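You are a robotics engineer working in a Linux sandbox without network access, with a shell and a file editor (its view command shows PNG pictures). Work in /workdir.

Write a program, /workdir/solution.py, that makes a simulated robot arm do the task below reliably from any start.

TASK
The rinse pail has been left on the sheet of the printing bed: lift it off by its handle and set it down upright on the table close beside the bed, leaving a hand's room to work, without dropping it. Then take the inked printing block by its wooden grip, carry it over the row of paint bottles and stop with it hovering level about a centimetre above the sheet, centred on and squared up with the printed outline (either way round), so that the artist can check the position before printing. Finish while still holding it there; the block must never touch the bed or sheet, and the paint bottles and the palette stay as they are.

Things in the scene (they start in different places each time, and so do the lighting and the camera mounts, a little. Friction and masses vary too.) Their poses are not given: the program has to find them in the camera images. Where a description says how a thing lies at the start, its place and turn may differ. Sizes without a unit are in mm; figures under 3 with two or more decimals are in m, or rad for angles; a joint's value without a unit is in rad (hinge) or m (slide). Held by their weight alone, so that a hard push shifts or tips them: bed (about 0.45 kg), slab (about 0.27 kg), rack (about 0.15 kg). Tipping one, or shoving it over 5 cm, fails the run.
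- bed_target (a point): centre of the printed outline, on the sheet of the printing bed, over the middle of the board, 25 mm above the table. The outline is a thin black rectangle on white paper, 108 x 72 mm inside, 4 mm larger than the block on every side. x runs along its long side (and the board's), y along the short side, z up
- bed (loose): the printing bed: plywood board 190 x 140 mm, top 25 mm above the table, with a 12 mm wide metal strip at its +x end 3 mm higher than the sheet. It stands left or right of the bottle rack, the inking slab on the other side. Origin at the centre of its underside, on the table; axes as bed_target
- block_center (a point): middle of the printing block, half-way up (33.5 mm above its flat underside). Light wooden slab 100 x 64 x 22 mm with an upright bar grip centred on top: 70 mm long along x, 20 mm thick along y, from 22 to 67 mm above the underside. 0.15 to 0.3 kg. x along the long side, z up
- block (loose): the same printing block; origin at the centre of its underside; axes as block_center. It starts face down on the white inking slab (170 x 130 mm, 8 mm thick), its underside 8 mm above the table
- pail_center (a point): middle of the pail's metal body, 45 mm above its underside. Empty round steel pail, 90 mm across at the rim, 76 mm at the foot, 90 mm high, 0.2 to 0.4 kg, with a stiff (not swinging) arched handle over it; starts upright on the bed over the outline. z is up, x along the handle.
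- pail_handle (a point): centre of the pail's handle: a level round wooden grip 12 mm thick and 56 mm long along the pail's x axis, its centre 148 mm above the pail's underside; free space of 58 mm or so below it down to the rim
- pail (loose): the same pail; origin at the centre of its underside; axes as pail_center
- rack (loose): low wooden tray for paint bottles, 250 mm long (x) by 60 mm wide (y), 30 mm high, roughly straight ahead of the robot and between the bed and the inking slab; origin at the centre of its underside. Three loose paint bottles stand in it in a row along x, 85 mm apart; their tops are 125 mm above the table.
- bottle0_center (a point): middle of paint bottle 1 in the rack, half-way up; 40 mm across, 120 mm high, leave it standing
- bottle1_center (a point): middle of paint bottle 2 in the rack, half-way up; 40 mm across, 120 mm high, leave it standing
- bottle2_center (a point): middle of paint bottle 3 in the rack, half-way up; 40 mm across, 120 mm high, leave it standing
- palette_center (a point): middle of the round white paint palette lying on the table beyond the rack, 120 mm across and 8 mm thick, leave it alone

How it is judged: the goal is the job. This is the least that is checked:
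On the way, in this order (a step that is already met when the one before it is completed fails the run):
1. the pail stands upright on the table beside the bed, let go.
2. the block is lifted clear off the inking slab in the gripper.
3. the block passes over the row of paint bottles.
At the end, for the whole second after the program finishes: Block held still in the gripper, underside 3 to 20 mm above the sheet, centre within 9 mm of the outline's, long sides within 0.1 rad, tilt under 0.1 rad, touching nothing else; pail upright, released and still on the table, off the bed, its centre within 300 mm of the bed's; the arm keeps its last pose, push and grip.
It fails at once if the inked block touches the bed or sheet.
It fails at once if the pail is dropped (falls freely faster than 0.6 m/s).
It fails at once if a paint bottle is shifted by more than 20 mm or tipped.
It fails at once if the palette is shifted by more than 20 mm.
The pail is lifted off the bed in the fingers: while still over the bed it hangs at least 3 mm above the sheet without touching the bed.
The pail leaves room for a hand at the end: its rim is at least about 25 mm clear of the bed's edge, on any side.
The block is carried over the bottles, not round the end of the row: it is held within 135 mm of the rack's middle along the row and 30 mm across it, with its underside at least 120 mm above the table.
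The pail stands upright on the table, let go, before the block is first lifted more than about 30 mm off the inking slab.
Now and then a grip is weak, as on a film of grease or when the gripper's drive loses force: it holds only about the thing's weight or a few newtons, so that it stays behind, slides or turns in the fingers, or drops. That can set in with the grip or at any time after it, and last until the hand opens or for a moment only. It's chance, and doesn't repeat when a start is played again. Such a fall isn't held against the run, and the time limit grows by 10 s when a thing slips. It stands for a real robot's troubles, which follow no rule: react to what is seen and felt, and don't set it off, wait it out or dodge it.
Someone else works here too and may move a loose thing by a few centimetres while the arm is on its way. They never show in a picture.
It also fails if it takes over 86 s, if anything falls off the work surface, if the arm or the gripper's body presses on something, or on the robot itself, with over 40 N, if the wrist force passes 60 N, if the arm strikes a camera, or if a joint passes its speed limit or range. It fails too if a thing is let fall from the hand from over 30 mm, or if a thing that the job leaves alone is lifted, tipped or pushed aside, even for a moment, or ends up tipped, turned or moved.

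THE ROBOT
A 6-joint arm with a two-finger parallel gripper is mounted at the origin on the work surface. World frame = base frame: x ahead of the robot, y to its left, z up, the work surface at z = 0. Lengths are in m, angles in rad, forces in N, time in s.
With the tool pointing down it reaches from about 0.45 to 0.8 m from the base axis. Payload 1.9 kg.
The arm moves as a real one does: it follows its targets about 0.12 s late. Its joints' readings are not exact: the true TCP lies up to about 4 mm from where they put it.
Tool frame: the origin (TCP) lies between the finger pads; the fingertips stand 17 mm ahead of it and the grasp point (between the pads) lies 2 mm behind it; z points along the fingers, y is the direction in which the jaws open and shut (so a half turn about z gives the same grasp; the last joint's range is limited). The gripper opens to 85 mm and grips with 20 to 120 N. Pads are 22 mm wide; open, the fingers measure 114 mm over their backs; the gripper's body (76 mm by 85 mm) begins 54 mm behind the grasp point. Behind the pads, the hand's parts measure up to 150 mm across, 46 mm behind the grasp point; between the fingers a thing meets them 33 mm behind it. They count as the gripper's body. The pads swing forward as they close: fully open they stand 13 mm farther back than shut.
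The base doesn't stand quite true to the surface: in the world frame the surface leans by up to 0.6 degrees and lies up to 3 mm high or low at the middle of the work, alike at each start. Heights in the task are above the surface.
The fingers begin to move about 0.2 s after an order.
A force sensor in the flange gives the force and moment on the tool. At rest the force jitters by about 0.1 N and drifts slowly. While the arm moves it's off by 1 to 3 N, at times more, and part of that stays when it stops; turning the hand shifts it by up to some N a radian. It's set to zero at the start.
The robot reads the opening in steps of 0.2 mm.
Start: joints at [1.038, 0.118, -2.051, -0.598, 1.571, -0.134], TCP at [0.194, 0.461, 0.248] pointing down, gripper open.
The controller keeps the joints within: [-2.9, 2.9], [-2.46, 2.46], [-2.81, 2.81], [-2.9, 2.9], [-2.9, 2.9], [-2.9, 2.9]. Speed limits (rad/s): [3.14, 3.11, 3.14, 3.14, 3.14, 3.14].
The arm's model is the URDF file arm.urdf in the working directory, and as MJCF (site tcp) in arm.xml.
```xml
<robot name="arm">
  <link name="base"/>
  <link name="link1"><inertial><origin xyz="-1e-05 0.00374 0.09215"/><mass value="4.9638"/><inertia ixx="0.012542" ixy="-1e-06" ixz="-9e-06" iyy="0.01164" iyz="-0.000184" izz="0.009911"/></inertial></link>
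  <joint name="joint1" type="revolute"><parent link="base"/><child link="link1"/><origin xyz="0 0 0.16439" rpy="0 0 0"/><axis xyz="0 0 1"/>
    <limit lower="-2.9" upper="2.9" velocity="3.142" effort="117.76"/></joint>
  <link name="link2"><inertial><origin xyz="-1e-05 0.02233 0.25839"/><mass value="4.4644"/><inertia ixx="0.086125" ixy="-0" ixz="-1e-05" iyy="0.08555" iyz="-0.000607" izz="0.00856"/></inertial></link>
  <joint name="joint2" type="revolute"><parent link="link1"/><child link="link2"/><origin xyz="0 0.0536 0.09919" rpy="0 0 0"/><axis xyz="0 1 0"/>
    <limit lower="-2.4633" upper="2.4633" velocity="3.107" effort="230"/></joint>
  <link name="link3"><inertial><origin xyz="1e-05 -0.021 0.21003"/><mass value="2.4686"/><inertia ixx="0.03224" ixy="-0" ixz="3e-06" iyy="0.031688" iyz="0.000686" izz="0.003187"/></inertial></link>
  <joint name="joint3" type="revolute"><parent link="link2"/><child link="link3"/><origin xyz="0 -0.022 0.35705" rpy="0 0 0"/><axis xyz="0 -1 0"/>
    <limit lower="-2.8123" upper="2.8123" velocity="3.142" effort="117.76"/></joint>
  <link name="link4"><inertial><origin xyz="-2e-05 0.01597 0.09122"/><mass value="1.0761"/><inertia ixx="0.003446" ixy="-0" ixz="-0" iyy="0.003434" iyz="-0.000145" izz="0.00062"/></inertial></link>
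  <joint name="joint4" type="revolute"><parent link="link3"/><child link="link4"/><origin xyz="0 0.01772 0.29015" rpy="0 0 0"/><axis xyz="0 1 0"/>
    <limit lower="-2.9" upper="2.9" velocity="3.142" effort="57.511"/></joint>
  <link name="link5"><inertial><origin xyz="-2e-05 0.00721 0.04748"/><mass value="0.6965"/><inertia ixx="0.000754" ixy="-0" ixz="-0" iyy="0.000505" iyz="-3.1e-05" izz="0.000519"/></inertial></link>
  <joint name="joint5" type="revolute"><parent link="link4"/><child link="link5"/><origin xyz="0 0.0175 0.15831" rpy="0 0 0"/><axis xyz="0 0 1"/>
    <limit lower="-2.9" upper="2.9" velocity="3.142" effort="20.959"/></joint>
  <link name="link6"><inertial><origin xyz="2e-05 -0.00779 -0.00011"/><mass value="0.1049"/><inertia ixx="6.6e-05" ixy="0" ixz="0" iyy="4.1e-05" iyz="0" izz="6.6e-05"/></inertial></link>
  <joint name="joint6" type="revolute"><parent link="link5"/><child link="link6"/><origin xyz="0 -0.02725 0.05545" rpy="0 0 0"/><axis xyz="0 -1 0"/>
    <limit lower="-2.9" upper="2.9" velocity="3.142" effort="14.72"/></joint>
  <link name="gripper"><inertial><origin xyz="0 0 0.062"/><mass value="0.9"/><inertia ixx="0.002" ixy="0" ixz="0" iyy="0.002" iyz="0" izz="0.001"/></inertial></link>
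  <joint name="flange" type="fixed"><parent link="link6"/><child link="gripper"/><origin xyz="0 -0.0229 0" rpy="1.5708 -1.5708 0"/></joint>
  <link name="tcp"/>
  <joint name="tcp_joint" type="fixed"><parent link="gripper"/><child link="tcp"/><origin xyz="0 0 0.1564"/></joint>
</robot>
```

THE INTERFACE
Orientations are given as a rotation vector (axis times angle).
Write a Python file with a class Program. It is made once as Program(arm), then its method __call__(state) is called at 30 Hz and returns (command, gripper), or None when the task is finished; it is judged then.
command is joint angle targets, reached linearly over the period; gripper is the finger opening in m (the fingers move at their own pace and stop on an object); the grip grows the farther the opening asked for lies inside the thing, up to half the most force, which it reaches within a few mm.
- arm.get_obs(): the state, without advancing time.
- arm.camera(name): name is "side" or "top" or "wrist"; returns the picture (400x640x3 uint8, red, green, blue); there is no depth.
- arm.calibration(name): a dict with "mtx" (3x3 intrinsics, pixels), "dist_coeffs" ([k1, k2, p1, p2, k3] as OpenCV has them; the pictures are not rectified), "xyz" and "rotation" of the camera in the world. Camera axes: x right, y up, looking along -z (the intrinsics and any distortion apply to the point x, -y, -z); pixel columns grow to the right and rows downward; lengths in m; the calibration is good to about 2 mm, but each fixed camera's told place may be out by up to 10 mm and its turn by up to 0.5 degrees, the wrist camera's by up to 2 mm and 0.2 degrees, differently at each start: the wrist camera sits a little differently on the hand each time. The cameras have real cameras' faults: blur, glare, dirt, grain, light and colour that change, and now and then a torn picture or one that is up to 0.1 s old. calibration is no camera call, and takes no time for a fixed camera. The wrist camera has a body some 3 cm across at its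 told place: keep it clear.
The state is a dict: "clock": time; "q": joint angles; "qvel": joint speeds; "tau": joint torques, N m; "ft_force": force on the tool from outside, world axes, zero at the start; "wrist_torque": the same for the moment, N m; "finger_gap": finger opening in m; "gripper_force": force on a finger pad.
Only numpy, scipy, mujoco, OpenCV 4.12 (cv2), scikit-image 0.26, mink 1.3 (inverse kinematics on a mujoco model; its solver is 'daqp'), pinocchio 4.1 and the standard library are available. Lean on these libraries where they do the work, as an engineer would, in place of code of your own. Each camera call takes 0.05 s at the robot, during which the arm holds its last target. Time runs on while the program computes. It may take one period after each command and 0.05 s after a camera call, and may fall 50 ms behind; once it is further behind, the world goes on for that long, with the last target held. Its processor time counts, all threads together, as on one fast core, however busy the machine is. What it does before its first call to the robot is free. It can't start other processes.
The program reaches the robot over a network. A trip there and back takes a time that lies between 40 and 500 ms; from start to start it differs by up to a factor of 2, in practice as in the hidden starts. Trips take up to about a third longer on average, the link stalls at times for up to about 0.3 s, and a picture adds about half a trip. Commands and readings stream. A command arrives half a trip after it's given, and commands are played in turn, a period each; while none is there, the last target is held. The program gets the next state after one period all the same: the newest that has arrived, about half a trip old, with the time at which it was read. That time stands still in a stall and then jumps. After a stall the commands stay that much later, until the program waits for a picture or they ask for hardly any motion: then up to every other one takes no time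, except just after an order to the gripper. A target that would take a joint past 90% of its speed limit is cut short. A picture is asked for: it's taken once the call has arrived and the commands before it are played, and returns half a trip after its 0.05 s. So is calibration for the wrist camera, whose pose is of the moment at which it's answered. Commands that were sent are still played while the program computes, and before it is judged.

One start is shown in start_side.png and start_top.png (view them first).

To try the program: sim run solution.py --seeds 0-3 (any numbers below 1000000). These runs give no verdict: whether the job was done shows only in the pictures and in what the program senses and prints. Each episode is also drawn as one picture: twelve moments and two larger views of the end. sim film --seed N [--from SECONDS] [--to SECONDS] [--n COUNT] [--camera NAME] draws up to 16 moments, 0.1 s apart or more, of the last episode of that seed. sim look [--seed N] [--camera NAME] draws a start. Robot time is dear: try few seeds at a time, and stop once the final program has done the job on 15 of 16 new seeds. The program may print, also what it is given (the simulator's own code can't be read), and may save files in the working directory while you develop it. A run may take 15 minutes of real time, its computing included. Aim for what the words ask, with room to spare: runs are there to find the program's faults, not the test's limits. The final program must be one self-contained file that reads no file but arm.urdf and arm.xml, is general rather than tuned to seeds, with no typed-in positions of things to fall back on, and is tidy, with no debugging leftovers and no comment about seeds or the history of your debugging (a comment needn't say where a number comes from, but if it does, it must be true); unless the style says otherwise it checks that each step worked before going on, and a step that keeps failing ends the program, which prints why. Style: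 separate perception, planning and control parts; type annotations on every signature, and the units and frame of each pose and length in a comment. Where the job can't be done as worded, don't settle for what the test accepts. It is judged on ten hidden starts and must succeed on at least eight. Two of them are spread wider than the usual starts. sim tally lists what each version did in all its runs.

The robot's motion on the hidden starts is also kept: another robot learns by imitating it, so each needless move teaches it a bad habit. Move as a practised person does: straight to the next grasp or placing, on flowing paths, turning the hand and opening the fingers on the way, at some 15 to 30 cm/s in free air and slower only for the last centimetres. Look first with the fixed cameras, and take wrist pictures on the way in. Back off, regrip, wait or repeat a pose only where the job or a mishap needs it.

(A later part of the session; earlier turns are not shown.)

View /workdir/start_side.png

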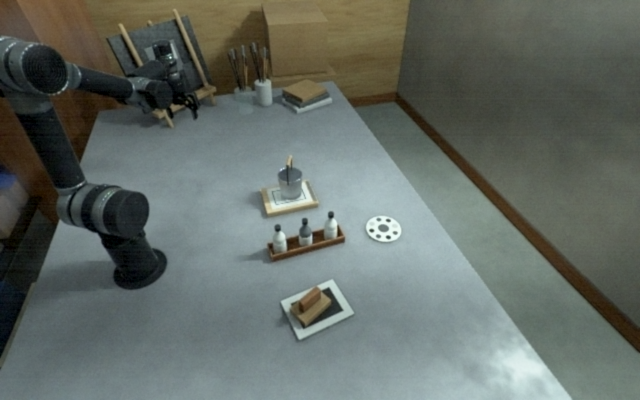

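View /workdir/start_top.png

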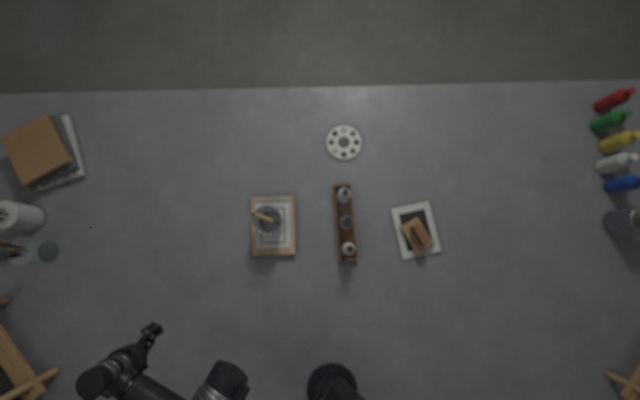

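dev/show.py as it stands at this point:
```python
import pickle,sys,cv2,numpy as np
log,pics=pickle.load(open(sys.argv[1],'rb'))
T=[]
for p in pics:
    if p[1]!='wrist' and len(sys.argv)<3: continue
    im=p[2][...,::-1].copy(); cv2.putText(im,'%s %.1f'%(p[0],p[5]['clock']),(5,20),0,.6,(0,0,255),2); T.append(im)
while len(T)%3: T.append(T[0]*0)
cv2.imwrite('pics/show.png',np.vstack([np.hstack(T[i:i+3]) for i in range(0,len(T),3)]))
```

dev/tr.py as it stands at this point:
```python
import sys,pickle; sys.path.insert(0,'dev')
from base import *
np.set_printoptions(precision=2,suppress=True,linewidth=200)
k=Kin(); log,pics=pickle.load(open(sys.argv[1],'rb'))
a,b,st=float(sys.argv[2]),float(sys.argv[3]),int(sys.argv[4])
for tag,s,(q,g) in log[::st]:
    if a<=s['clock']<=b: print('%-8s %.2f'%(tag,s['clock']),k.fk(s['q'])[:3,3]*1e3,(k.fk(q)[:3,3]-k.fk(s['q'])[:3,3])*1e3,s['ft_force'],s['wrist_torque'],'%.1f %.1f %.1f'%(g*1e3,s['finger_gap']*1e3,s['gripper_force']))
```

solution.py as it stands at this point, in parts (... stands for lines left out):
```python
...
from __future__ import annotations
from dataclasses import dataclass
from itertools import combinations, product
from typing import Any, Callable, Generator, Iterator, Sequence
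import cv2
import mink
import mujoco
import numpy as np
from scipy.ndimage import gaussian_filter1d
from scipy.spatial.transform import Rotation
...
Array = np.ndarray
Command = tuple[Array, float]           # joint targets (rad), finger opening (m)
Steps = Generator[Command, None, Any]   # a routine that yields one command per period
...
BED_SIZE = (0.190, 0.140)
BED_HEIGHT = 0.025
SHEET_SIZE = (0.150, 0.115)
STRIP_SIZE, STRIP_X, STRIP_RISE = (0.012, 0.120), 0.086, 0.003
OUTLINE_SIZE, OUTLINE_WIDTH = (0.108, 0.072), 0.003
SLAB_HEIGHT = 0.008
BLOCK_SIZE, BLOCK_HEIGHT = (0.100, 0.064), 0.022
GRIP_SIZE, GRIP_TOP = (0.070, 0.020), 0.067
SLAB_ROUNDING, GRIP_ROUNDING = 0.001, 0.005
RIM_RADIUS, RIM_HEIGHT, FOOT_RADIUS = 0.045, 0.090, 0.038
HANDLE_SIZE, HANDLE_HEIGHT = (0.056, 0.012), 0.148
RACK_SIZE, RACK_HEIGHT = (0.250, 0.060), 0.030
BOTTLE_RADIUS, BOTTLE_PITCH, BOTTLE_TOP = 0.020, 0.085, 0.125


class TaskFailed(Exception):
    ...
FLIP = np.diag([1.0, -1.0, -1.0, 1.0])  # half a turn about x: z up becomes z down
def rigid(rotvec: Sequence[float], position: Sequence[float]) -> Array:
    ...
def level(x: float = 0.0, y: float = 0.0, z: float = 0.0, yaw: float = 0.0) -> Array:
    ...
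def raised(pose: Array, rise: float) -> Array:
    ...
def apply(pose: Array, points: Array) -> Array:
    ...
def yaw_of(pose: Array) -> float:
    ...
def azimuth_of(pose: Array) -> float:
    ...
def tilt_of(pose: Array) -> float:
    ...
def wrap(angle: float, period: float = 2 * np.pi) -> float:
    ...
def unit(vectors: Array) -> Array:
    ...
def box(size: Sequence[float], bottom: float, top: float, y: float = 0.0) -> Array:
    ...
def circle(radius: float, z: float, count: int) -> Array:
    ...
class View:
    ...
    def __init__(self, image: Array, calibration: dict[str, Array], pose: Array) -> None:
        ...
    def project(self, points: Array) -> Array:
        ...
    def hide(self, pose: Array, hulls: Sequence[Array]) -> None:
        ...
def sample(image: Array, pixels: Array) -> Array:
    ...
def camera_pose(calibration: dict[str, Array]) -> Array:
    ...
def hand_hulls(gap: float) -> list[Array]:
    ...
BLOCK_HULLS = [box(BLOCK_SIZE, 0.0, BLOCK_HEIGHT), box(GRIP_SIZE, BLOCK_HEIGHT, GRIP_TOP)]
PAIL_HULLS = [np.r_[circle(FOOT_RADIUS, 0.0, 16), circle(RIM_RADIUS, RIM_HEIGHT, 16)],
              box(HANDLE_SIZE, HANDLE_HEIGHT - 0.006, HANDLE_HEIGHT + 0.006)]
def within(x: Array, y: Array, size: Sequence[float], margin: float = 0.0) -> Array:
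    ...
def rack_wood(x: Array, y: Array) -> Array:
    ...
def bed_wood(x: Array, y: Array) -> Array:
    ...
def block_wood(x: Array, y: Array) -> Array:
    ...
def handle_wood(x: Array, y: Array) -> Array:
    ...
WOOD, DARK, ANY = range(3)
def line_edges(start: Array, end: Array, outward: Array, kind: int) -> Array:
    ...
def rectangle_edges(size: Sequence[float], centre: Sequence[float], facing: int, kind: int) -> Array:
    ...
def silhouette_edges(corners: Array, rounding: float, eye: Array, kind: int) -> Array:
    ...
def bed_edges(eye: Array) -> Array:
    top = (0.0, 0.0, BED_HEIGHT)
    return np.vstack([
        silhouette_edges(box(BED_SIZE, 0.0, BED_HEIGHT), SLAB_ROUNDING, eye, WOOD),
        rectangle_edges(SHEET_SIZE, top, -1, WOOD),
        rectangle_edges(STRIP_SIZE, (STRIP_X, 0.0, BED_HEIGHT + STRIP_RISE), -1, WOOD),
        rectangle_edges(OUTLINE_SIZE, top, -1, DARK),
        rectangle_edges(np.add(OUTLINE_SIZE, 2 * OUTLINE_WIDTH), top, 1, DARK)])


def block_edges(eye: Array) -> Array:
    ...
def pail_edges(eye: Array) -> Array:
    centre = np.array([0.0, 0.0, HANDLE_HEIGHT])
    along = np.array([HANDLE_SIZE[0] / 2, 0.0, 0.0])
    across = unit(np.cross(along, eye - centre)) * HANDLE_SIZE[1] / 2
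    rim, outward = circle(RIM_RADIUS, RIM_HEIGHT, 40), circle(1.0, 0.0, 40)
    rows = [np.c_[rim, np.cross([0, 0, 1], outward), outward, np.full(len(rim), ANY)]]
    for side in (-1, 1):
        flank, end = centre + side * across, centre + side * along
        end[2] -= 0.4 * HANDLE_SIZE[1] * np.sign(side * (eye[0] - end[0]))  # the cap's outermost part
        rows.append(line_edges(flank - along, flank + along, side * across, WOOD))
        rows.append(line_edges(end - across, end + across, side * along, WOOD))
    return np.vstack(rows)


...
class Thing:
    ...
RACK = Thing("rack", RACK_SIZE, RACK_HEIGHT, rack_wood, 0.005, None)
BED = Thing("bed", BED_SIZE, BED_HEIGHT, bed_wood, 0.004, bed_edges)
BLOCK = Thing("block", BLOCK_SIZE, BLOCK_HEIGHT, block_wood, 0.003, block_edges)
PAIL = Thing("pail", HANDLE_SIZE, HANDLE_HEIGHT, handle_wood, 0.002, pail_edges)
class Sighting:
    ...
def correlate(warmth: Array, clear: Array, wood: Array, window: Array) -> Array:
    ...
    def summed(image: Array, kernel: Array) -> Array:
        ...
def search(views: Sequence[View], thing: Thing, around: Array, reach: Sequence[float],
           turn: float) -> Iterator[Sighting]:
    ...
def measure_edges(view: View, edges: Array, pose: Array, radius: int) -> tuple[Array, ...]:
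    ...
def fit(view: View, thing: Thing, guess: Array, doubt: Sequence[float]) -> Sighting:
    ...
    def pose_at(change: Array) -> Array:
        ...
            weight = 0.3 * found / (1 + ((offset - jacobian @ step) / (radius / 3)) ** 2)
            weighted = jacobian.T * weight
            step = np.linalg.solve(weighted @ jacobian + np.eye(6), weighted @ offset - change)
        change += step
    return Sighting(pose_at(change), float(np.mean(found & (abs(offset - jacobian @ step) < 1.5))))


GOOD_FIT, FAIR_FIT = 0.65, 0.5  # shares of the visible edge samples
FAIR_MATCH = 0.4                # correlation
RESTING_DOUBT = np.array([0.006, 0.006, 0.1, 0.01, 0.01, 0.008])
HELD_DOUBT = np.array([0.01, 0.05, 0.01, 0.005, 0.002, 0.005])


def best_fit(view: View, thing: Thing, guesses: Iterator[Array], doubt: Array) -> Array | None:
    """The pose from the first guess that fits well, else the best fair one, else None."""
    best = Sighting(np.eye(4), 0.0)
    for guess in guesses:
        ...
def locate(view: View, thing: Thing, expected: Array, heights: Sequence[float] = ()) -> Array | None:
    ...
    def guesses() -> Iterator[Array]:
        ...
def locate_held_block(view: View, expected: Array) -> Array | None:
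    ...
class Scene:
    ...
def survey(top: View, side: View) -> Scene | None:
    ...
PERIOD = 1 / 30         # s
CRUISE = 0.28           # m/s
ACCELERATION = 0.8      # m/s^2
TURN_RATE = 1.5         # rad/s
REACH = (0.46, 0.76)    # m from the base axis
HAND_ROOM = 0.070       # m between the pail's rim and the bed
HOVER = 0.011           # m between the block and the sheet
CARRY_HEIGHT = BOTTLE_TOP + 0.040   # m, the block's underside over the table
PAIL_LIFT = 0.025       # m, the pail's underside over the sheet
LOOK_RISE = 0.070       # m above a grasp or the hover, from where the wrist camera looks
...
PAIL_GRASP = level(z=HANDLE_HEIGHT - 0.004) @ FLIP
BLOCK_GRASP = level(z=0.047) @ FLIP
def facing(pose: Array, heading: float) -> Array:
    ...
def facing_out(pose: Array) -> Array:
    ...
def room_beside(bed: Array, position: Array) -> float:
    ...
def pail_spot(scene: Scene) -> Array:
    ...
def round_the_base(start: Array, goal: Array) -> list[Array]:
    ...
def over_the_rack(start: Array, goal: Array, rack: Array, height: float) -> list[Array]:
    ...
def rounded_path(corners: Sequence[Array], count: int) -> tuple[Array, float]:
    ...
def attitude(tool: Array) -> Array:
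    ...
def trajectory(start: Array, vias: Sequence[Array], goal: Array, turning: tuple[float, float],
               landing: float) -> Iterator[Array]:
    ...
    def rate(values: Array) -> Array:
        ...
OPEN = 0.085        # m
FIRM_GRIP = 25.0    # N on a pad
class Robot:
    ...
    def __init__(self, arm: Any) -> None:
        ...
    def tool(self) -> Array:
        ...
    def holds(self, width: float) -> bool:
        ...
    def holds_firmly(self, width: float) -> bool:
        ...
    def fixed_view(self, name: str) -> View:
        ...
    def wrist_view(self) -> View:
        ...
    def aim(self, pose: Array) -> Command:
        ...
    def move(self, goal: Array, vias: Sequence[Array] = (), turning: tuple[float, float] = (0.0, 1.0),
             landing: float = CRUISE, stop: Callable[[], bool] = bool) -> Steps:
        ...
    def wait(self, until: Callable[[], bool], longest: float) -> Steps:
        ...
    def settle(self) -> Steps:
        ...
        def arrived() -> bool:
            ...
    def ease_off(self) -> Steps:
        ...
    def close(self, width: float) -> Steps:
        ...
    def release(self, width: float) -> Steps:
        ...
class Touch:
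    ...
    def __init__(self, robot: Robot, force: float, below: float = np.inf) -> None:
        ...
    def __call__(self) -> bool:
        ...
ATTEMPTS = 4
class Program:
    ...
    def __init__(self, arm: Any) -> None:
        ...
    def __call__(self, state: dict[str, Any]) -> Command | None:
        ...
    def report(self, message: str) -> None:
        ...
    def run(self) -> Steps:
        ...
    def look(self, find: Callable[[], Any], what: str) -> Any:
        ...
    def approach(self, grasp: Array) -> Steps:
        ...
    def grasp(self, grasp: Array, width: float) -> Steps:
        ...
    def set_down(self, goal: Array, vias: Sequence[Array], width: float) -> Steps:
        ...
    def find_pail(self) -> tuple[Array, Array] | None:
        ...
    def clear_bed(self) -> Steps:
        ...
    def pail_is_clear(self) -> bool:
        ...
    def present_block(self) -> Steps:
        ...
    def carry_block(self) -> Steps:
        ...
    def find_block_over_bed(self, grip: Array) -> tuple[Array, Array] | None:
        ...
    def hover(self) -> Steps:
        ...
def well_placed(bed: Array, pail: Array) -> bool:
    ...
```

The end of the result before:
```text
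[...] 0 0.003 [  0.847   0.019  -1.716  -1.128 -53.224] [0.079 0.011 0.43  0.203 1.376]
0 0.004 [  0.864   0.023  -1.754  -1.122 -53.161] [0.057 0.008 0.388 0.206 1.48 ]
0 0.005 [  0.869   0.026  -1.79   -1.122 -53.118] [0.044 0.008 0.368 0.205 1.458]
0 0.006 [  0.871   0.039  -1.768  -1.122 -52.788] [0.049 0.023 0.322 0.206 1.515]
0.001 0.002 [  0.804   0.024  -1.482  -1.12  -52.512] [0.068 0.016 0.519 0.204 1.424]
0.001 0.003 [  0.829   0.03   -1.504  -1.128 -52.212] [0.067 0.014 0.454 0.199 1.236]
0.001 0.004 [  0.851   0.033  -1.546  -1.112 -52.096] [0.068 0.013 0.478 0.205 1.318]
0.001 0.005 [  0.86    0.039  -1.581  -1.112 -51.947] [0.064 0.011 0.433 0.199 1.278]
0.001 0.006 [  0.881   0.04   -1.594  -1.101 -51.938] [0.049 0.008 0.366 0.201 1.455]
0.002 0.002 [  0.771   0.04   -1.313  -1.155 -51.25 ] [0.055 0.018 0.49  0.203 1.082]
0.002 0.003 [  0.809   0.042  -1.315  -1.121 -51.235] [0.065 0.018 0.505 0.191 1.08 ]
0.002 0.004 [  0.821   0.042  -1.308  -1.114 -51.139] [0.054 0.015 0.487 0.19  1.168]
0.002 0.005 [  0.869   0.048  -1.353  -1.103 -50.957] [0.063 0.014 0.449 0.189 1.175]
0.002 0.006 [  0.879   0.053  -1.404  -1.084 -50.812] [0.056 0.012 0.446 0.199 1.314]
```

```bash
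cd /workdir; python - <<'E'
exec(open('dev/ed.py').read())
rep("rim, outward = circle(RIM_RADIUS, RIM_HEIGHT, 40)","rim, outward = circle(RIM_RADIUS - RIM_WALL, RIM_HEIGHT, 40)")
rep("RIM_RADIUS, RIM_HEIGHT, FOOT_RADIUS = 0.045, 0.090, 0.038","RIM_RADIUS, RIM_WALL, RIM_HEIGHT, FOOT_RADIUS = 0.045, 0.0013, 0.090, 0.038")
rep("SLAB_ROUNDING, GRIP_ROUNDING = 0.001, 0.005","BEVEL, GRIP_ROUNDING = 0.0005, 0.005")
s=s.replace("SLAB_ROUNDING","BEVEL")
rep("HELD_DOUBT = np.array([0.01, 0.05, 0.01, 0.005, 0.002, 0.005])","HELD_DOUBT = np.array([0.005, 0.006, 0.01, 0.005, 0.002, 0.005])")
rep("GOOD_FIT, FAIR_FIT = 0.65, 0.5 ","GOOD_FIT, FAIR_FIT = 0.6, 0.45 ")
save()
E
python dev/off.py
cat > dev/wrap.py <<'E'

# ---- logging wrapper
import pickle as _pk, time as _t
_LOG=[];_PICS=[];_FITS=[]
_V=View
class View(_V):
    def __init__(s,im,cal,pose):
        super().__init__(im,cal,pose); st=_R[0].arm.get_obs(); name=[k for k,v in _R[0].calibrations.items() if v is cal][0]
        _PICS.append(('%d'%len(_PICS),name,im,cal,pose,st,_R[0].tool(),_R[0].target)); s.n=len(_PICS)-1
_R=[]
_fit=fit
def fit(v,th,g,d):
    r=_fit(v,th,g,d); _FITS.append((v.n,th.name,r.score,r.pose)); return r
_P=Program
class Program(_P):
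    def __init__(s,arm):
        super().__init__(arm); _R.append(s.robot); s.first=None
    def __call__(s,st):
        r=super().__call__(st)
        if s.first is None and hasattr(s,'scene'): s.first=dict(vars(s.scene))
        if r is None or len(_LOG)%150==149: _pk.dump((_LOG,_PICS,_FITS,s.first),open('/workdir/data/run_%s.pkl'%_TAG,'wb'))
        if r is not None: _LOG.append(('',st,r))
        return r
E
cat > dev/go.sh <<'E'
#!/bin/bash
# usage: go.sh seed...
cd /workdir
one(){ s=$1; cat solution.py dev/wrap.py $EXTRA > dev/w_$s.py; echo "_TAG='$s'" >> dev/w_$s.py; sim run dev/w_$s.py --seeds $s > data/out_$s.txt 2>&1; rm dev/w_$s.py; }
for s in "$@"; do one $s; grep -v -e drawn -e '^1 run' -e printed: data/out_$s.txt; python dev/sum.py $s; done
E
chmod +x dev/go.sh
cat > dev/sum.py <<'E'
import sys,pickle; sys.path.insert(0,'.')
from solution import *
log,pics,fits,first=pickle.load(open('data/run_%s.pkl'%sys.argv[1],'rb'))
out=[]
for n,name,sc,T in fits:
    p=pics[n]; held=name=='block' and p[5]['finger_gap']<.03
    if held: D=np.linalg.inv(p[6]@np.linalg.inv(BLOCK_GRASP))@T; out.append('%d:held %.2f [%.1f %.1f %.1f p%.2f]'%(n,sc,*D[:3,3]*1e3,D[0,2]))
    else: out.append('%d:%s %.2f (%.0f %.0f z%.1f)'%(n,name,sc,*(T-first[name])[:2,3]*1e3,T[2,3]*1e3))
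print('    FITS',' '.join(out[:24]))
weak=[s['clock'] for _,s,c in log if c[1]==0 and .005<s['finger_gap']<.0215 and s['gripper_force']<45]
if len(weak)>5: print('    weak force at',weak[:3],'..',weak[-3:],len(weak))
E
sed -i 's/^log,pics=\(.*\)$/log,pics=\1[:2]/' dev/show.py; sed -i "s/log,pics=pickle.load(open(sys.argv\[1\],'rb'))/log,pics=pickle.load(open(sys.argv[1],'rb'))[:2]/" dev/tr.py
dev/go.sh 3 5 9 11
```

```text
      fit pail 0.74      fit bed 0.78
 0 pail (553.2 181.9 24.3 | yaw -1.540 tilt 0.001) (-5.7 8.5 -221.2 | yaw -3.070 tilt 0.001) (561.4 181.8 -2.5 | yaw -0.282 tilt 0.004) 0.05
      fit block 0.79
 0 block (593.6 -248.8 6.1 | yaw 0.390 tilt 0.003) (-3.4 -0.1 -130.3 | yaw 0.060 tilt 0.004) 0.04
      fit block 0.74
 0 block at (594.4 -248.7 5.9 | yaw 0.393 tilt 0.005) (0.2 -0.8 -50.1 | yaw 0.004 tilt 0.005) 0.04
      fit block 0.83
 0 block held (595.0 -249.9 5.0 | yaw 0.386 tilt 0.001) (0.2 -1.9 -51.1 | yaw -0.003 tilt 0.002) 0.01
      fit block 0.83      fit bed 0.66
 0 bed (570.0 182.8 99.1 | yaw -0.275 tilt 0.003) (-0.1 -1.7 -52.2 | yaw -0.004 tilt 0.001) (560.1 180.7 -4.7 | yaw -0.277 tilt 0.002) 0.05
      fit block 0.97      fit bed 0.76
 0 bed mid (568.8 183.4 66.8 | yaw -0.276 tilt 0.002) (-0.3 -1.7 -52.3 | yaw -0.006 tilt 0.001) (560.4 180.2 -4.4 | yaw -0.280 tilt 0.002) 0.05
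      fit block 0.83      fit bed 0.83
 0 bed low (570.1 183.0 36.9 | yaw -0.270 tilt 0.003) (0.7 -1.9 -50.9 | yaw 0.001 tilt 0.003) (560.6 180.3 -4.5 | yaw -0.280 tilt 0.002) 0.05
      fit pail 0.85      fit bed 0.84
 1 pail (523.4 -247.8 19.5 | yaw 0.336 tilt 0.005) (1.5 -15.4 -226.1 | yaw 0.007 tilt 0.004) (521.9 -242.0 -3.6 | yaw 0.276 tilt 0.004) 0.05
      fit block 0.70
 1 block (534.2 244.1 3.2 | yaw 0.356 tilt 0.003) (2.6 -8.8 -133.1 | yaw 0.027 tilt 0.003) 0.04
      fit block 0.73
 1 block at (534.5 243.6 2.1 | yaw 0.360 tilt 0.004) (-1.0 -1.2 -53.9 | yaw 0.011 tilt 0.004) 0.04
      fit block 0.72
 1 block held (534.6 245.1 5.5 | yaw 0.350 tilt 0.001) (-0.7 0.3 -50.8 | yaw 0.001 tilt 0.001) 0.01
      fit block 0.68      fit bed 0.95
 1 bed (513.2 -231.1 94.4 | yaw 0.224 tilt 0.001) (-1.9 -0.1 -56.6 | yaw -0.004 tilt 0.002) (522.2 -242.2 -4.0 | yaw 0.278 tilt 0.002) 0.05
      fit block 0.82      fit bed 0.98
 1 bed mid (512.5 -230.8 64.4 | yaw 0.231 tilt 0.005) (-2.0 -0.0 -54.9 | yaw 0.003 tilt 0.004) (522.4 -242.2 -3.9 | yaw 0.277 tilt 0.002) 0.05
      fit block 0.75      fit bed 1.00
 1 bed low (513.3 -230.3 33.4 | yaw 0.230 tilt 0.002) (-1.8 0.1 -54.7 | yaw 0.001 tilt 0.002) (522.6 -242.4 -3.6 | yaw 0.278 tilt 0.005) 0.05
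      fit pail 0.88      fit bed 0.86
 2 pail (515.9 304.7 16.8 | yaw -0.442 tilt 0.006) (-12.5 -9.7 -228.8 | yaw -0.071 tilt 0.007) (531.6 309.8 -3.7 | yaw -0.240 tilt 0.003) 0.05
      fit block 0.76
 2 block (560.4 -147.4 5.7 | yaw -0.184 tilt 0.004) (-11.6 -4.7 -130.5 | yaw -0.013 tilt 0.005) 0.04
      fit block 0.71
 2 block at (561.1 -147.3 4.0 | yaw -0.179 tilt 0.004) (-0.8 -0.4 -51.9 | yaw 0.012 tilt 0.004) 0.03
      fit block 0.61
 2 block held (560.8 -147.8 4.9 | yaw -0.192 tilt 0.001) (-1.3 -0.9 -51.3 | yaw -0.001 tilt 0.002) 0.01
      fit block 0.60      fit block 0.62      fit bed 0.87
 2 bed (543.4 313.6 94.7 | yaw -0.270 tilt 0.003) (-1.8 -1.5 -56.5 | yaw 0.001 tilt 0.004) (531.6 310.7 -4.6 | yaw -0.238 tilt 0.001) 0.05
      fit block 0.70      fit bed 0.88
 2 bed mid (542.7 313.6 65.4 | yaw -0.271 tilt 0.003) (-1.4 -1.6 -53.4 | yaw -0.001 tilt 0.002) (532.0 310.4 -5.1 | yaw -0.239 tilt 0.000) 0.05
      fit block 0.73      fit bed 0.88
 2 bed low (543.1 313.5 35.3 | yaw -0.267 tilt 0.002) (-1.1 -1.8 -52.0 | yaw 0.003 tilt 0.001) (532.0 310.5 -5.5 | yaw -0.239 tilt 0.000) 0.05
seed 3: ran (32.17 s, 0.58 s of it while the program computed)
  peaks (forces smoothed over 0.04 s; joint_speed as a share of its limit): {'wrist_N': 18.34, 'joint_speed': 0.33}
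     12.0 s  the pail stands 77 mm from the bed
     18.3 s  the block is slipping: putting it back for a new grip
     30.8 s  the block hovers 10.7 mm above the sheet, 0.4 mm and 0.001 rad off the outline, tilted 0.003 rad
    FITS 2:pail 0.92 (-5 9 z13.5) 2:bed 0.85 (-3 7 z-3.9) 4:block 0.93 (1 8 z6.9) 5:held 0.66 [-0.6 -2.1 3.8 p0.00] 5:bed 0.90 (-1 5 z-3.8) 6:held 0.82 [-1.3 -1.3 -4.2 p0.00] 6:bed 0.97 (0 6 z-4.2) 7:block 0.91 (3 8 z7.2) 8:held 0.77 [-1.8 -1.9 0.7 p0.00] 8:bed 0.93 (-0 6 z-3.8) 9:held 0.86 [-2.1 -1.4 -4.7 p0.01] 9:bed 0.99 (0 6 z-4.0) 10:held 0.89 [-2.3 -1.3 -4.8 p0.01] 10:bed 0.99 (-0 6 z-4.1)
seed 5: ran (19.94 s, 0.47 s of it while the program computed)
  peaks (forces smoothed over 0.04 s; joint_speed as a share of its limit): {'wrist_N': 11.36, 'joint_speed': 0.29}
     12.2 s  the pail stands 72 mm from the bed
     18.6 s  the block hovers 8.7 mm above the sheet, 1.4 mm and 0.004 rad off the outline, tilted 0.004 rad
    FITS 2:pail 0.83 (4 -4 z19.6) 2:bed 0.85 (1 -4 z-3.6) 4:block 0.84 (-2 -1 z2.3) 5:held 0.88 [0.5 -2.3 1.7 p0.00] 5:bed 0.88 (2 -5 z-3.2) 6:held 0.92 [-0.1 -2.0 -2.1 p0.01] 6:bed 0.93 (2 -5 z-4.6)
seed 9: ran (20.02 s, 0.59 s of it while the program computed)
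  peaks (forces smoothed over 0.04 s; joint_speed as a share of its limit): {'wrist_N': 12.52, 'joint_speed': 0.24}
     11.7 s  the pail stands 77 mm from the bed
     18.6 s  the block hovers 9.6 mm above the sheet, 1.0 mm and 0.003 rad off the outline, tilted 0.004 rad
    FITS 2:pail 0.85 (-11 -7 z19.4) 2:bed 0.84 (-6 -3 z-1.6) 4:block 0.73 (-12 -4 z3.7) 5:held 0.75 [1.2 -2.5 0.9 p0.00] 5:bed 0.89 (-7 -4 z-2.8) 6:held 0.64 [0.6 -2.0 -4.7 p0.00] 6:bed 0.99 (-6 -3 z-3.3) 7:held 0.68 [0.5 -1.9 -4.7 p0.01] 7:bed 0.98 (-7 -3 z-2.8)
seed 11: ran (21.67 s, 0.68 s of it while the program computed)
  peaks (forces smoothed over 0.04 s; joint_speed as a share of its limit): {'wrist_N': 14.5, 'joint_speed': 0.63}
      5.3 s  the pail slipped from the fingers
     14.0 s  the pail stands 66 mm from the bed
     20.3 s  the block hovers 12.4 mm above the sheet, 0.3 mm and 0.001 rad off the outline, tilted 0.002 rad
    FITS 2:pail 0.85 (10 4 z17.8) 2:bed 0.82 (11 5 z-8.3) 3:pail 0.00 (-77 12 z17.8) 3:pail 0.17 (-71 5 z10.6) 3:pail 0.75 (13 3 z14.9) 3:bed 0.90 (13 5 z-8.3) 5:block 0.93 (8 2 z5.4) 6:held 0.73 [-1.0 -1.9 -5.4 p0.00] 6:bed 0.91 (8 3 z-8.0) 7:held 0.93 [-0.7 -1.8 -3.9 p0.00] 7:bed 0.97 (8 3 z-8.0)
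    weak force at [4.0917, 4.125, 4.425] .. [4.825, 8.1167, 8.15] 17
```

```bash
cd /workdir; python dev/tr.py data/run_11.pkl 3.4 11 2; python dev/show.py data/run_3.pkl
```

View /workdir/pics/show.png

```text
         3.46 [402.   334.77 173.7 ] [ -1.27  -0.83 -11.22] [2.97 0.73 0.9 ] [ 0.    0.02 -0.03] 52.0 52.1 0.0
         3.52 [401.78 334.63 170.16] [-1.05 -0.69 -8.33] [2.14 0.38 1.19] [ 0.01  0.02 -0.02] 52.0 52.1 0.0
         3.59 [401.54 334.47 166.87] [-0.81 -0.53 -5.07] [2.39 0.3  0.74] [ 0.01  0.02 -0.02] 0.0 52.1 0.0
         3.66 [401.2  334.26 163.96] [-0.47 -0.33 -2.16] [1.98 1.23 0.75] [-0.    0.02 -0.03] 0.0 52.1 0.0
         3.73 [400.9  334.06 162.25] [-0.17 -0.13 -0.44] [2.3  1.04 0.38] [-0.    0.01 -0.02] 0.0 52.1 0.0
         3.79 [400.88 334.05 161.95] [-0.15 -0.11 -0.14] [2.74 1.07 0.09] [-0.01  0.01 -0.02] 0.0 52.1 0.0
         3.86 [400.98 334.11 162.07] [-0.25 -0.17 -0.27] [2.49 0.86 0.55] [ 0.01  0.02 -0.04] 0.0 52.1 0.0
         3.92 [401.01 334.12 162.1 ] [-0.27 -0.19 -0.3 ] [2.43 0.63 0.58] [-0.    0.02 -0.03] 0.0 44.8 0.0
         3.99 [401.   334.13 162.1 ] [-0.27 -0.2  -0.3 ] [2.58 0.85 0.48] [ 0.    0.01 -0.03] 0.0 35.0 0.0
         4.06 [400.88 334.06 161.97] [-0.15 -0.12 -0.17] [2.55 0.98 0.44] [ 0.01  0.01 -0.02] 0.0 24.9 0.0
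         4.12 [400.76 333.98 161.85] [-0.03 -0.04 -0.05] [ 1.62 -0.06  1.54] [-0.11  0.17 -0.02] 0.0 14.9 0.5
         4.19 [400.85 334.02 161.96] [-0.12 -0.08 -0.09] [ 1.26 -0.29  3.44] [-0.19  0.27 -0.02] 0.0 10.0 58.4
         4.26 [400.85 334.04 161.97] [-0.12 -0.1   0.89] [ 1.23 -0.02  3.69] [-0.17  0.27 -0.03] 0.0 10.0 58.4
         4.33 [400.85 334.03 161.97] [-0.17 -0.08  4.34] [1.17 0.1  3.67] [-0.17  0.26 -0.02] 0.0 10.0 58.4
         4.39 [400.85 334.03 161.97] [-1.47  0.43  9.95] [1.38 0.32 3.04] [-0.11  0.17 -0.03] 0.0 10.0 58.4
         4.46 [400.78 333.98 161.91] [-6.64  2.53 15.21] [2.16 0.8  0.32] [-0.03  0.06 -0.02] 0.0 11.5 10.3
         4.53 [399.32 333.05 162.01] [-15.     7.28  18.98] [ 2.3   1.1  -1.34] [-0.06  0.08 -0.03] 0.0 11.5 8.1
         4.59 [397.98 332.21 165.55] [-27.26  13.43  18.17] [ 3.13  0.66 -1.73] [ 0.02 -0.07 -0.02] 0.0 11.5 7.6
         4.66 [395.87 333.37 172.5 ] [-41.53  18.65  12.98] [ 3.22 -0.37 -1.53] [-0.05 -0.11 -0.01] 0.0 11.5 6.8
         4.72 [390.26 337.9  180.41] [-53.24  20.87   6.  ] [ 4.01  0.33 -0.74] [ 0.02 -0.21 -0.02] 0.0 11.5 5.9
         4.79 [379.01 343.7  185.57] [-59.38  21.85   1.14] [4.32 1.41 3.1 ] [ 0.08 -0.24 -0.01] 0.0 11.0 4.8
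         4.86 [364.16 350.32 188.88] [-53.23  18.62  -2.24] [ 4.2   1.98 13.95] [ 0.27 -0.29 -0.01] 85.0 4.5 7.8
         4.92 [346.74 356.78 189.69] [-35.8   12.16  -3.05] [3.11 0.67 0.41] [-0.    0.01 -0.02] 85.0 0.0 0.0
         4.99 [328.21 362.6  188.36] [-17.27   6.34  -1.72] [1.68 0.31 0.15] [ 0.05  0.12 -0.02] 85.0 0.0 0.0
         5.06 [315.91 366.53 187.64] [-4.97  2.41 -1.  ] [0.18 0.56 0.51] [ 0.03  0.16 -0.02] 85.0 0.0 0.0
         5.12 [312.3  368.34 187.78] [-1.37  0.6  -1.14] [1.71 1.21 0.66] [ 0.02  0.07 -0.02] 85.0 0.0 0.0
         5.19 [312.05 368.85 188.02] [-1.11  0.09 -1.38] [2.71 0.58 0.18] [ 0.01  0.02 -0.02] 85.0 7.1 0.0
         5.26 [312.18 368.96 188.2 ] [-1.24 -0.02 -1.56] [2.66 0.28 0.27] [-0.    0.01 -0.02] 85.0 17.1 0.0
         5.33 [312.11 368.9  188.13] [-1.18  0.04 -1.22] [2.39 0.36 0.01] [ 0.    0.01 -0.02] 85.0 27.0 0.0
         5.39 [311.94 368.74 187.9 ] [-1.    0.2   1.04] [2.39 0.85 0.19] [ 0.    0.02 -0.01] 85.0 37.0 0.0
         5.46 [311.83 368.65 187.77] [-0.89  0.29  6.5 ] [2.36 0.37 0.09] [-0.01  0.02 -0.02] 85.0 46.9 0.0
         5.53 [311.79 368.63 187.73] [-0.85  0.31 15.37] [2.73 0.15 0.23] [-0.01  0.   -0.02] 85.0 56.9 0.0
         5.59 [311.27 368.43 187.66] [-0.26  0.51 26.37] [ 2.52  0.54 -0.01] [ 0.01 -0.01 -0.02] 85.0 66.4 0.0
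         5.66 [309.66 367.24 189.02] [ 1.5   1.71 34.34] [ 2.61  0.81 -1.76] [-0.01  0.03 -0.02] 85.0 75.7 0.0
         5.72 [309.32 367.05 195.74] [ 2.13  1.89 33.47] [ 2.11 -0.13 -0.82] [-0.    0.01 -0.03] 85.0 84.1 0.0
         5.79 [309.8  367.52 206.22] [ 2.11  1.43 25.3 ] [ 1.94  0.29 -0.74] [-0.01 -0.   -0.02] 85.0 85.0 0.0
         5.86 [310.5  368.15 217.11] [ 1.65  0.8  14.69] [2.66 0.07 0.98] [-0.    0.01 -0.02] 85.0 85.0 0.0
         5.92 [311.11 368.7  225.37] [1.06 0.25 6.44] [2.91 1.06 0.67] [-0.    0.01 -0.02] 85.0 85.0 0.0
         5.99 [311.43 368.99 229.58] [ 0.74 -0.04  2.22] [2.41 0.78 0.43] [-0.01  0.   -0.03] 85.0 85.0 0.0
         6.06 [311.44 368.99 230.53] [ 0.73 -0.04  1.27] [2.4  1.06 0.02] [-0.    0.   -0.02] 85.0 85.0 0.0
         6.42 [311.59 369.12 230.85] [ 0.85 -0.27  0.87] [ 2.27  1.07 -0.21] [ 0.    0.01 -0.02] 52.0 85.0 0.0
         6.48 [311.64 369.16 231.09] [ 2.63 -1.03  0.07] [ 2.03  1.   -0.32] [-0.01  0.01 -0.02] 52.0 85.0 0.0
         6.55 [311.69 369.21 231.36] [ 7.32 -2.94 -1.65] [1.92 1.06 0.11] [-0.    0.01 -0.02] 52.0 85.0 0.0
         6.62 [311.77 369.28 231.52] [15.2  -6.11 -4.24] [ 2.04  1.16 -0.18] [-0.01 -0.   -0.02] 52.0 85.0 0.0
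         6.68 [312.64 368.89 231.82] [ 25.47 -10.08  -7.97] [ 1.49  1.33 -0.38] [ 0.01  0.05 -0.02] 52.0 82.6 0.0
         6.75 [316.01 367.19 231.39] [ 36.2  -13.89 -12.34] [0.8  1.49 0.92] [ 0.01  0.08 -0.02] 52.0 73.8 0.0
         6.82 [323.22 364.63 229.72] [ 44.51 -17.39 -17.2 ] [1.21 2.75 0.08] [ 0.02  0.06 -0.02] 52.0 64.5 0.0
         6.88 [333.78 360.75 226.45] [ 47.72 -18.91 -21.6 ] [1.6  0.96 1.51] [ 0.01  0.05 -0.02] 52.0 54.9 0.0
         6.95 [346.9  355.62 221.73] [ 44.71 -17.73 -24.83] [2.13 0.91 0.58] [ 0.01  0.04 -0.02] 52.0 52.1 0.0
         7.02 [361.74 349.88 215.83] [ 36.34 -14.52 -26.59] [1.28 0.79 0.71] [-0.01 -0.   -0.02] 52.0 52.1 0.0
         7.08 [375.99 344.29 208.56] [ 25.63 -10.31 -26.27] [2.63 0.87 0.88] [-0.02 -0.03 -0.02] 52.0 52.1 0.0
         7.15 [387.46 339.56 200.41] [ 15.67  -6.17 -23.97] [2.87 0.94 0.83] [-0.03 -0.04 -0.01] 52.0 52.1 0.0
         7.22 [395.38 336.18 192.24] [  8.13  -2.94 -20.46] [ 2.58  0.29 -0.32] [-0.04 -0.01 -0.02] 52.0 52.1 0.0
         7.28 [400.93 334.64 185.7 ] [  2.61  -1.41 -17.64] [2.66 0.73 0.54] [-0.02 -0.01 -0.01] 52.0 52.1 0.0
         7.35 [404.38 334.31 180.6 ] [ -0.84  -1.08 -15.91] [ 2.69  0.79 -0.24] [-0.01 -0.02 -0.02] 52.0 52.1 0.0
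         7.42 [405.34 334.08 175.61] [ -1.8   -0.85 -14.13] [2.26 0.48 0.53] [-0.   -0.01 -0.02] 52.0 52.1 0.0
         7.48 [404.95 333.79 170.98] [ -1.41  -0.55 -11.55] [2.12 0.77 0.19] [-0.    0.01 -0.02] 52.0 52.1 0.0
         7.55 [404.53 333.52 167.06] [-0.99 -0.29 -8.12] [1.85 0.62 0.87] [ 0.01  0.04 -0.01] 52.0 52.1 0.0
         7.62 [404.29 333.37 163.63] [-0.75 -0.14 -4.71] [2.32 0.82 0.42] [-0.    0.02 -0.02] 0.0 52.1 0.0
         7.68 [404.01 333.2  160.81] [-0.47  0.03 -1.9 ] [2.31 0.84 0.6 ] [ 0.01  0.02 -0.02] 0.0 52.1 0.0
         7.75 [403.8  333.06 159.33] [-0.26  0.17 -0.41] [2.46 0.59 0.52] [-0.    0.02 -0.02] 0.0 52.1 0.0
         7.82 [403.84 333.09 159.13] [-0.3   0.14 -0.21] [2.43 0.64 0.32] [-0.    0.02 -0.01] 0.0 52.1 0.0
         7.88 [403.94 333.16 159.26] [-0.4   0.08 -0.35] [2.55 0.78 0.42] [ 0.    0.02 -0.02] 0.0 52.1 0.0
         7.95 [403.98 333.18 159.3 ] [-0.44  0.05 -0.39] [2.58 0.72 0.18] [-0.    0.02 -0.02] 0.0 44.8 0.0
         8.02 [403.98 333.18 159.31] [-0.44  0.05 -0.39] [2.47 0.77 0.41] [ 0.    0.01 -0.02] 0.0 35.0 0.0
         8.08 [403.87 333.11 159.19] [-0.33  0.12 -0.27] [2.58 0.74 0.37] [ 0.    0.01 -0.02] 0.0 24.9 0.0
         8.15 [403.76 333.04 159.08] [-0.22  0.2  -0.17] [ 2.06 -0.09  1.21] [-0.09  0.12 -0.02] 0.0 14.9 0.4
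         8.22 [403.84 333.07 159.18] [-0.3   0.16 -0.2 ] [ 1.51 -0.29  3.06] [-0.18  0.24 -0.01] 0.0 10.2 58.3
         8.28 [403.84 333.09 159.18] [-0.29  0.14  0.79] [ 1.59 -0.35  3.29] [-0.17  0.24 -0.01] 0.0 10.2 58.3
         8.35 [403.84 333.09 159.19] [-0.35  0.16  4.23] [ 1.64 -0.25  2.93] [-0.17  0.23 -0.02] 0.0 10.2 58.4
         8.42 [403.83 333.08 159.18] [-1.65  0.68  9.84] [ 1.55 -0.41  3.16] [-0.17  0.24 -0.01] 0.0 10.2 58.4
         8.48 [403.83 333.07 159.2 ] [-6.89  2.74 15.01] [2.   0.31 2.29] [-0.08  0.13 -0.01] 0.0 10.2 58.3
         8.55 [402.41 332.18 159.16] [-15.29   7.46  18.93] [ 3.12  0.93 -3.62] [ 0.09 -0.15 -0.02] 0.0 10.2 58.3
         8.62 [400.53 331.27 162.04] [-27.03  13.68  18.78] [ 2.61 -0.14 -3.74] [-0.12  0.01 -0.02] 0.0 10.2 58.3
         8.68 [397.76 333.03 168.79] [-40.64  18.31  13.78] [ 3.33 -0.36 -3.85] [-0.18 -0.05 -0.02] 0.0 10.2 58.3
         8.75 [392.12 337.93 176.98] [-52.31  20.17   6.53] [ 3.96  0.32 -1.96] [-0.05 -0.2  -0.02] 0.0 10.2 58.4
         8.82 [380.84 343.72 182.2 ] [-58.42  21.16   1.63] [ 3.83  0.02 -1.45] [-0.03 -0.14 -0.03] 0.0 10.2 58.4
         8.88 [365.3  349.77 184.37] [-60.26  21.9   -0.87] [ 3.8  -0.36 -1.79] [-0.02 -0.07 -0.03] 0.0 10.2 58.4
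         8.95 [347.71 356.02 184.84] [-59.98  22.4   -2.73] [ 2.41  0.07 -2.  ] [-0.01 -0.   -0.03] 0.0 10.2 58.4
         9.02 [329.56 362.32 184.45] [-58.5   22.61  -5.24] [ 2.08 -0.77 -2.98] [-0.02  0.04 -0.02] 0.0 10.2 58.3
         9.08 [312.01 369.12 184.22] [-55.1   21.33  -9.49] [ 2.42  0.57 -2.28] [-0.01  0.02 -0.02] 0.0 10.2 58.3
         9.15 [294.83 376.08 183.46] [-48.33  18.43 -14.36] [ 2.99 -0.29 -2.19] [ 0.01  0.02 -0.02] 0.0 10.2 58.4
         9.22 [278.17 382.78 181.35] [-38.49  14.4  -18.42] [ 2.87 -0.06 -1.39] [ 0.02  0.07 -0.02] 0.0 10.2 58.4
         9.28 [263.31 388.66 178.33] [-27.56  10.04 -21.41] [ 2.13  0.81 -2.29] [ 0.01  0.13 -0.02] 0.0 10.2 58.4
         9.35 [251.68 393.53 174.59] [-17.86   5.93 -22.92] [ 1.8   1.46 -2.3 ] [ 0.05  0.13 -0.02] 0.0 10.2 58.4
         9.42 [243.41 396.86 169.04] [-10.36   2.9  -21.63] [ 2.01  0.93 -2.02] [ 0.04  0.12 -0.02] 0.0 10.2 58.4
         9.48 [238.11 398.75 162.69] [ -5.27   1.09 -18.6 ] [ 1.96  0.84 -2.97] [ 0.03  0.09 -0.02] 0.0 10.2 58.4
         9.55 [235.18 399.68 156.74] [ -2.37   0.17 -15.2 ] [ 2.16  0.76 -2.74] [ 0.01  0.07 -0.02] 0.0 10.2 58.4
         9.62 [233.86 400.08 151.8 ] [ -1.05  -0.23 -12.22] [ 1.98  0.58 -2.35] [-0.    0.05 -0.02] 0.0 10.2 58.4
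         9.68 [233.5  400.28 147.89] [-0.68 -0.44 -9.8 ] [ 2.56  0.6  -2.44] [ 0.01  0.02 -0.03] 0.0 10.2 58.4
         9.75 [233.42 400.24 144.51] [-0.61 -0.39 -7.62] [ 1.93  1.44 -2.02] [-0.01  0.01 -0.02] 0.0 10.2 58.4
         9.82 [233.29 400.09 141.7 ] [-0.48 -0.24 -5.86] [ 2.43  0.57 -2.32] [-0.01  0.   -0.03] 0.0 10.2 58.4
         9.88 [233.21 399.97 139.59] [-0.39 -0.13 -4.75] [ 1.58  0.61 -1.91] [-0.01  0.02 -0.01] 0.0 10.2 58.4
         9.95 [233.17 399.93 138.03] [-0.36 -0.08 -4.2 ] [ 1.64  0.51 -1.86] [-0.    0.01 -0.01] 0.0 10.2 58.4
         10.02 [233.16 399.92 136.79] [-0.34 -0.07 -3.95] [ 2.05  0.72 -1.99] [-0.01  0.01 -0.02] 0.0 10.2 58.4
         10.08 [233.15 399.9  135.67] [-0.33 -0.05 -3.83] [ 2.57  1.13 -1.97] [ 0.01  0.01 -0.02] 0.0 10.2 58.4
         10.15 [233.12 399.88 134.56] [-0.31 -0.03 -3.73] [ 2.48  0.98 -1.68] [-0.    0.01 -0.03] 0.0 10.2 58.4
         10.22 [233.1  399.83 133.45] [-0.29  0.02 -3.62] [ 2.96  0.51 -1.87] [-0.01  0.   -0.02] 0.0 10.2 58.4
         10.28 [233.18 400.08 132.7 ] [-0.37 -0.23 -3.84] [ 0.81 -0.88  8.09] [-0.25  0.31 -0.03] 0.0 10.2 59.4
         10.35 [233.51 400.78 132.56] [-0.7  -0.93  0.09] [ 0.76 -1.04 10.88] [-0.32  0.3  -0.03] 85.0 10.2 59.7
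         10.42 [233.86 401.37 132.37] [-1.04 -1.52  0.27] [-0.34 -1.51 14.63] [-0.42  0.37 -0.03] 85.0 10.2 60.1
         10.48 [233.96 401.57 132.26] [-1.15 -1.72  0.38] [ 0.65 -1.06 10.78] [-0.3   0.27 -0.02] 85.0 10.2 59.7
         10.55 [233.56 401.08 132.18] [-0.75 -1.23  0.46] [1.35 0.35 6.07] [-0.03  0.12 -0.02] 85.0 10.2 59.2
         10.62 [233.25 400.69 132.13] [-0.43 -0.84  0.51] [2.22 1.38 3.13] [ 0.25 -0.08  0.  ] 85.0 10.2 58.9
         10.68 [232.86 400.19 131.61] [-0.05 -0.34  1.03] [2.52 0.79 0.38] [-0.01  0.02 -0.02] 85.0 17.3 0.0
         10.75 [232.65 399.91 131.42] [ 0.17 -0.06  1.81] [2.7  0.69 0.27] [-0.    0.02 -0.02] 85.0 27.2 0.0
         10.82 [232.59 399.85 131.62] [0.22 0.   3.98] [2.64 0.4  0.31] [-0.01  0.01 -0.02] 85.0 37.2 0.0
         10.88 [232.56 399.8  131.89] [0.26 0.05 8.62] [2.49 0.65 0.4 ] [ 0.    0.02 -0.02] 85.0 47.1 0.0
         10.95 [232.31 399.5  132.23] [ 0.52  0.33 17.  ] [2.72 0.54 0.22] [ 0.    0.01 -0.02] 85.0 57.1 0.0
```

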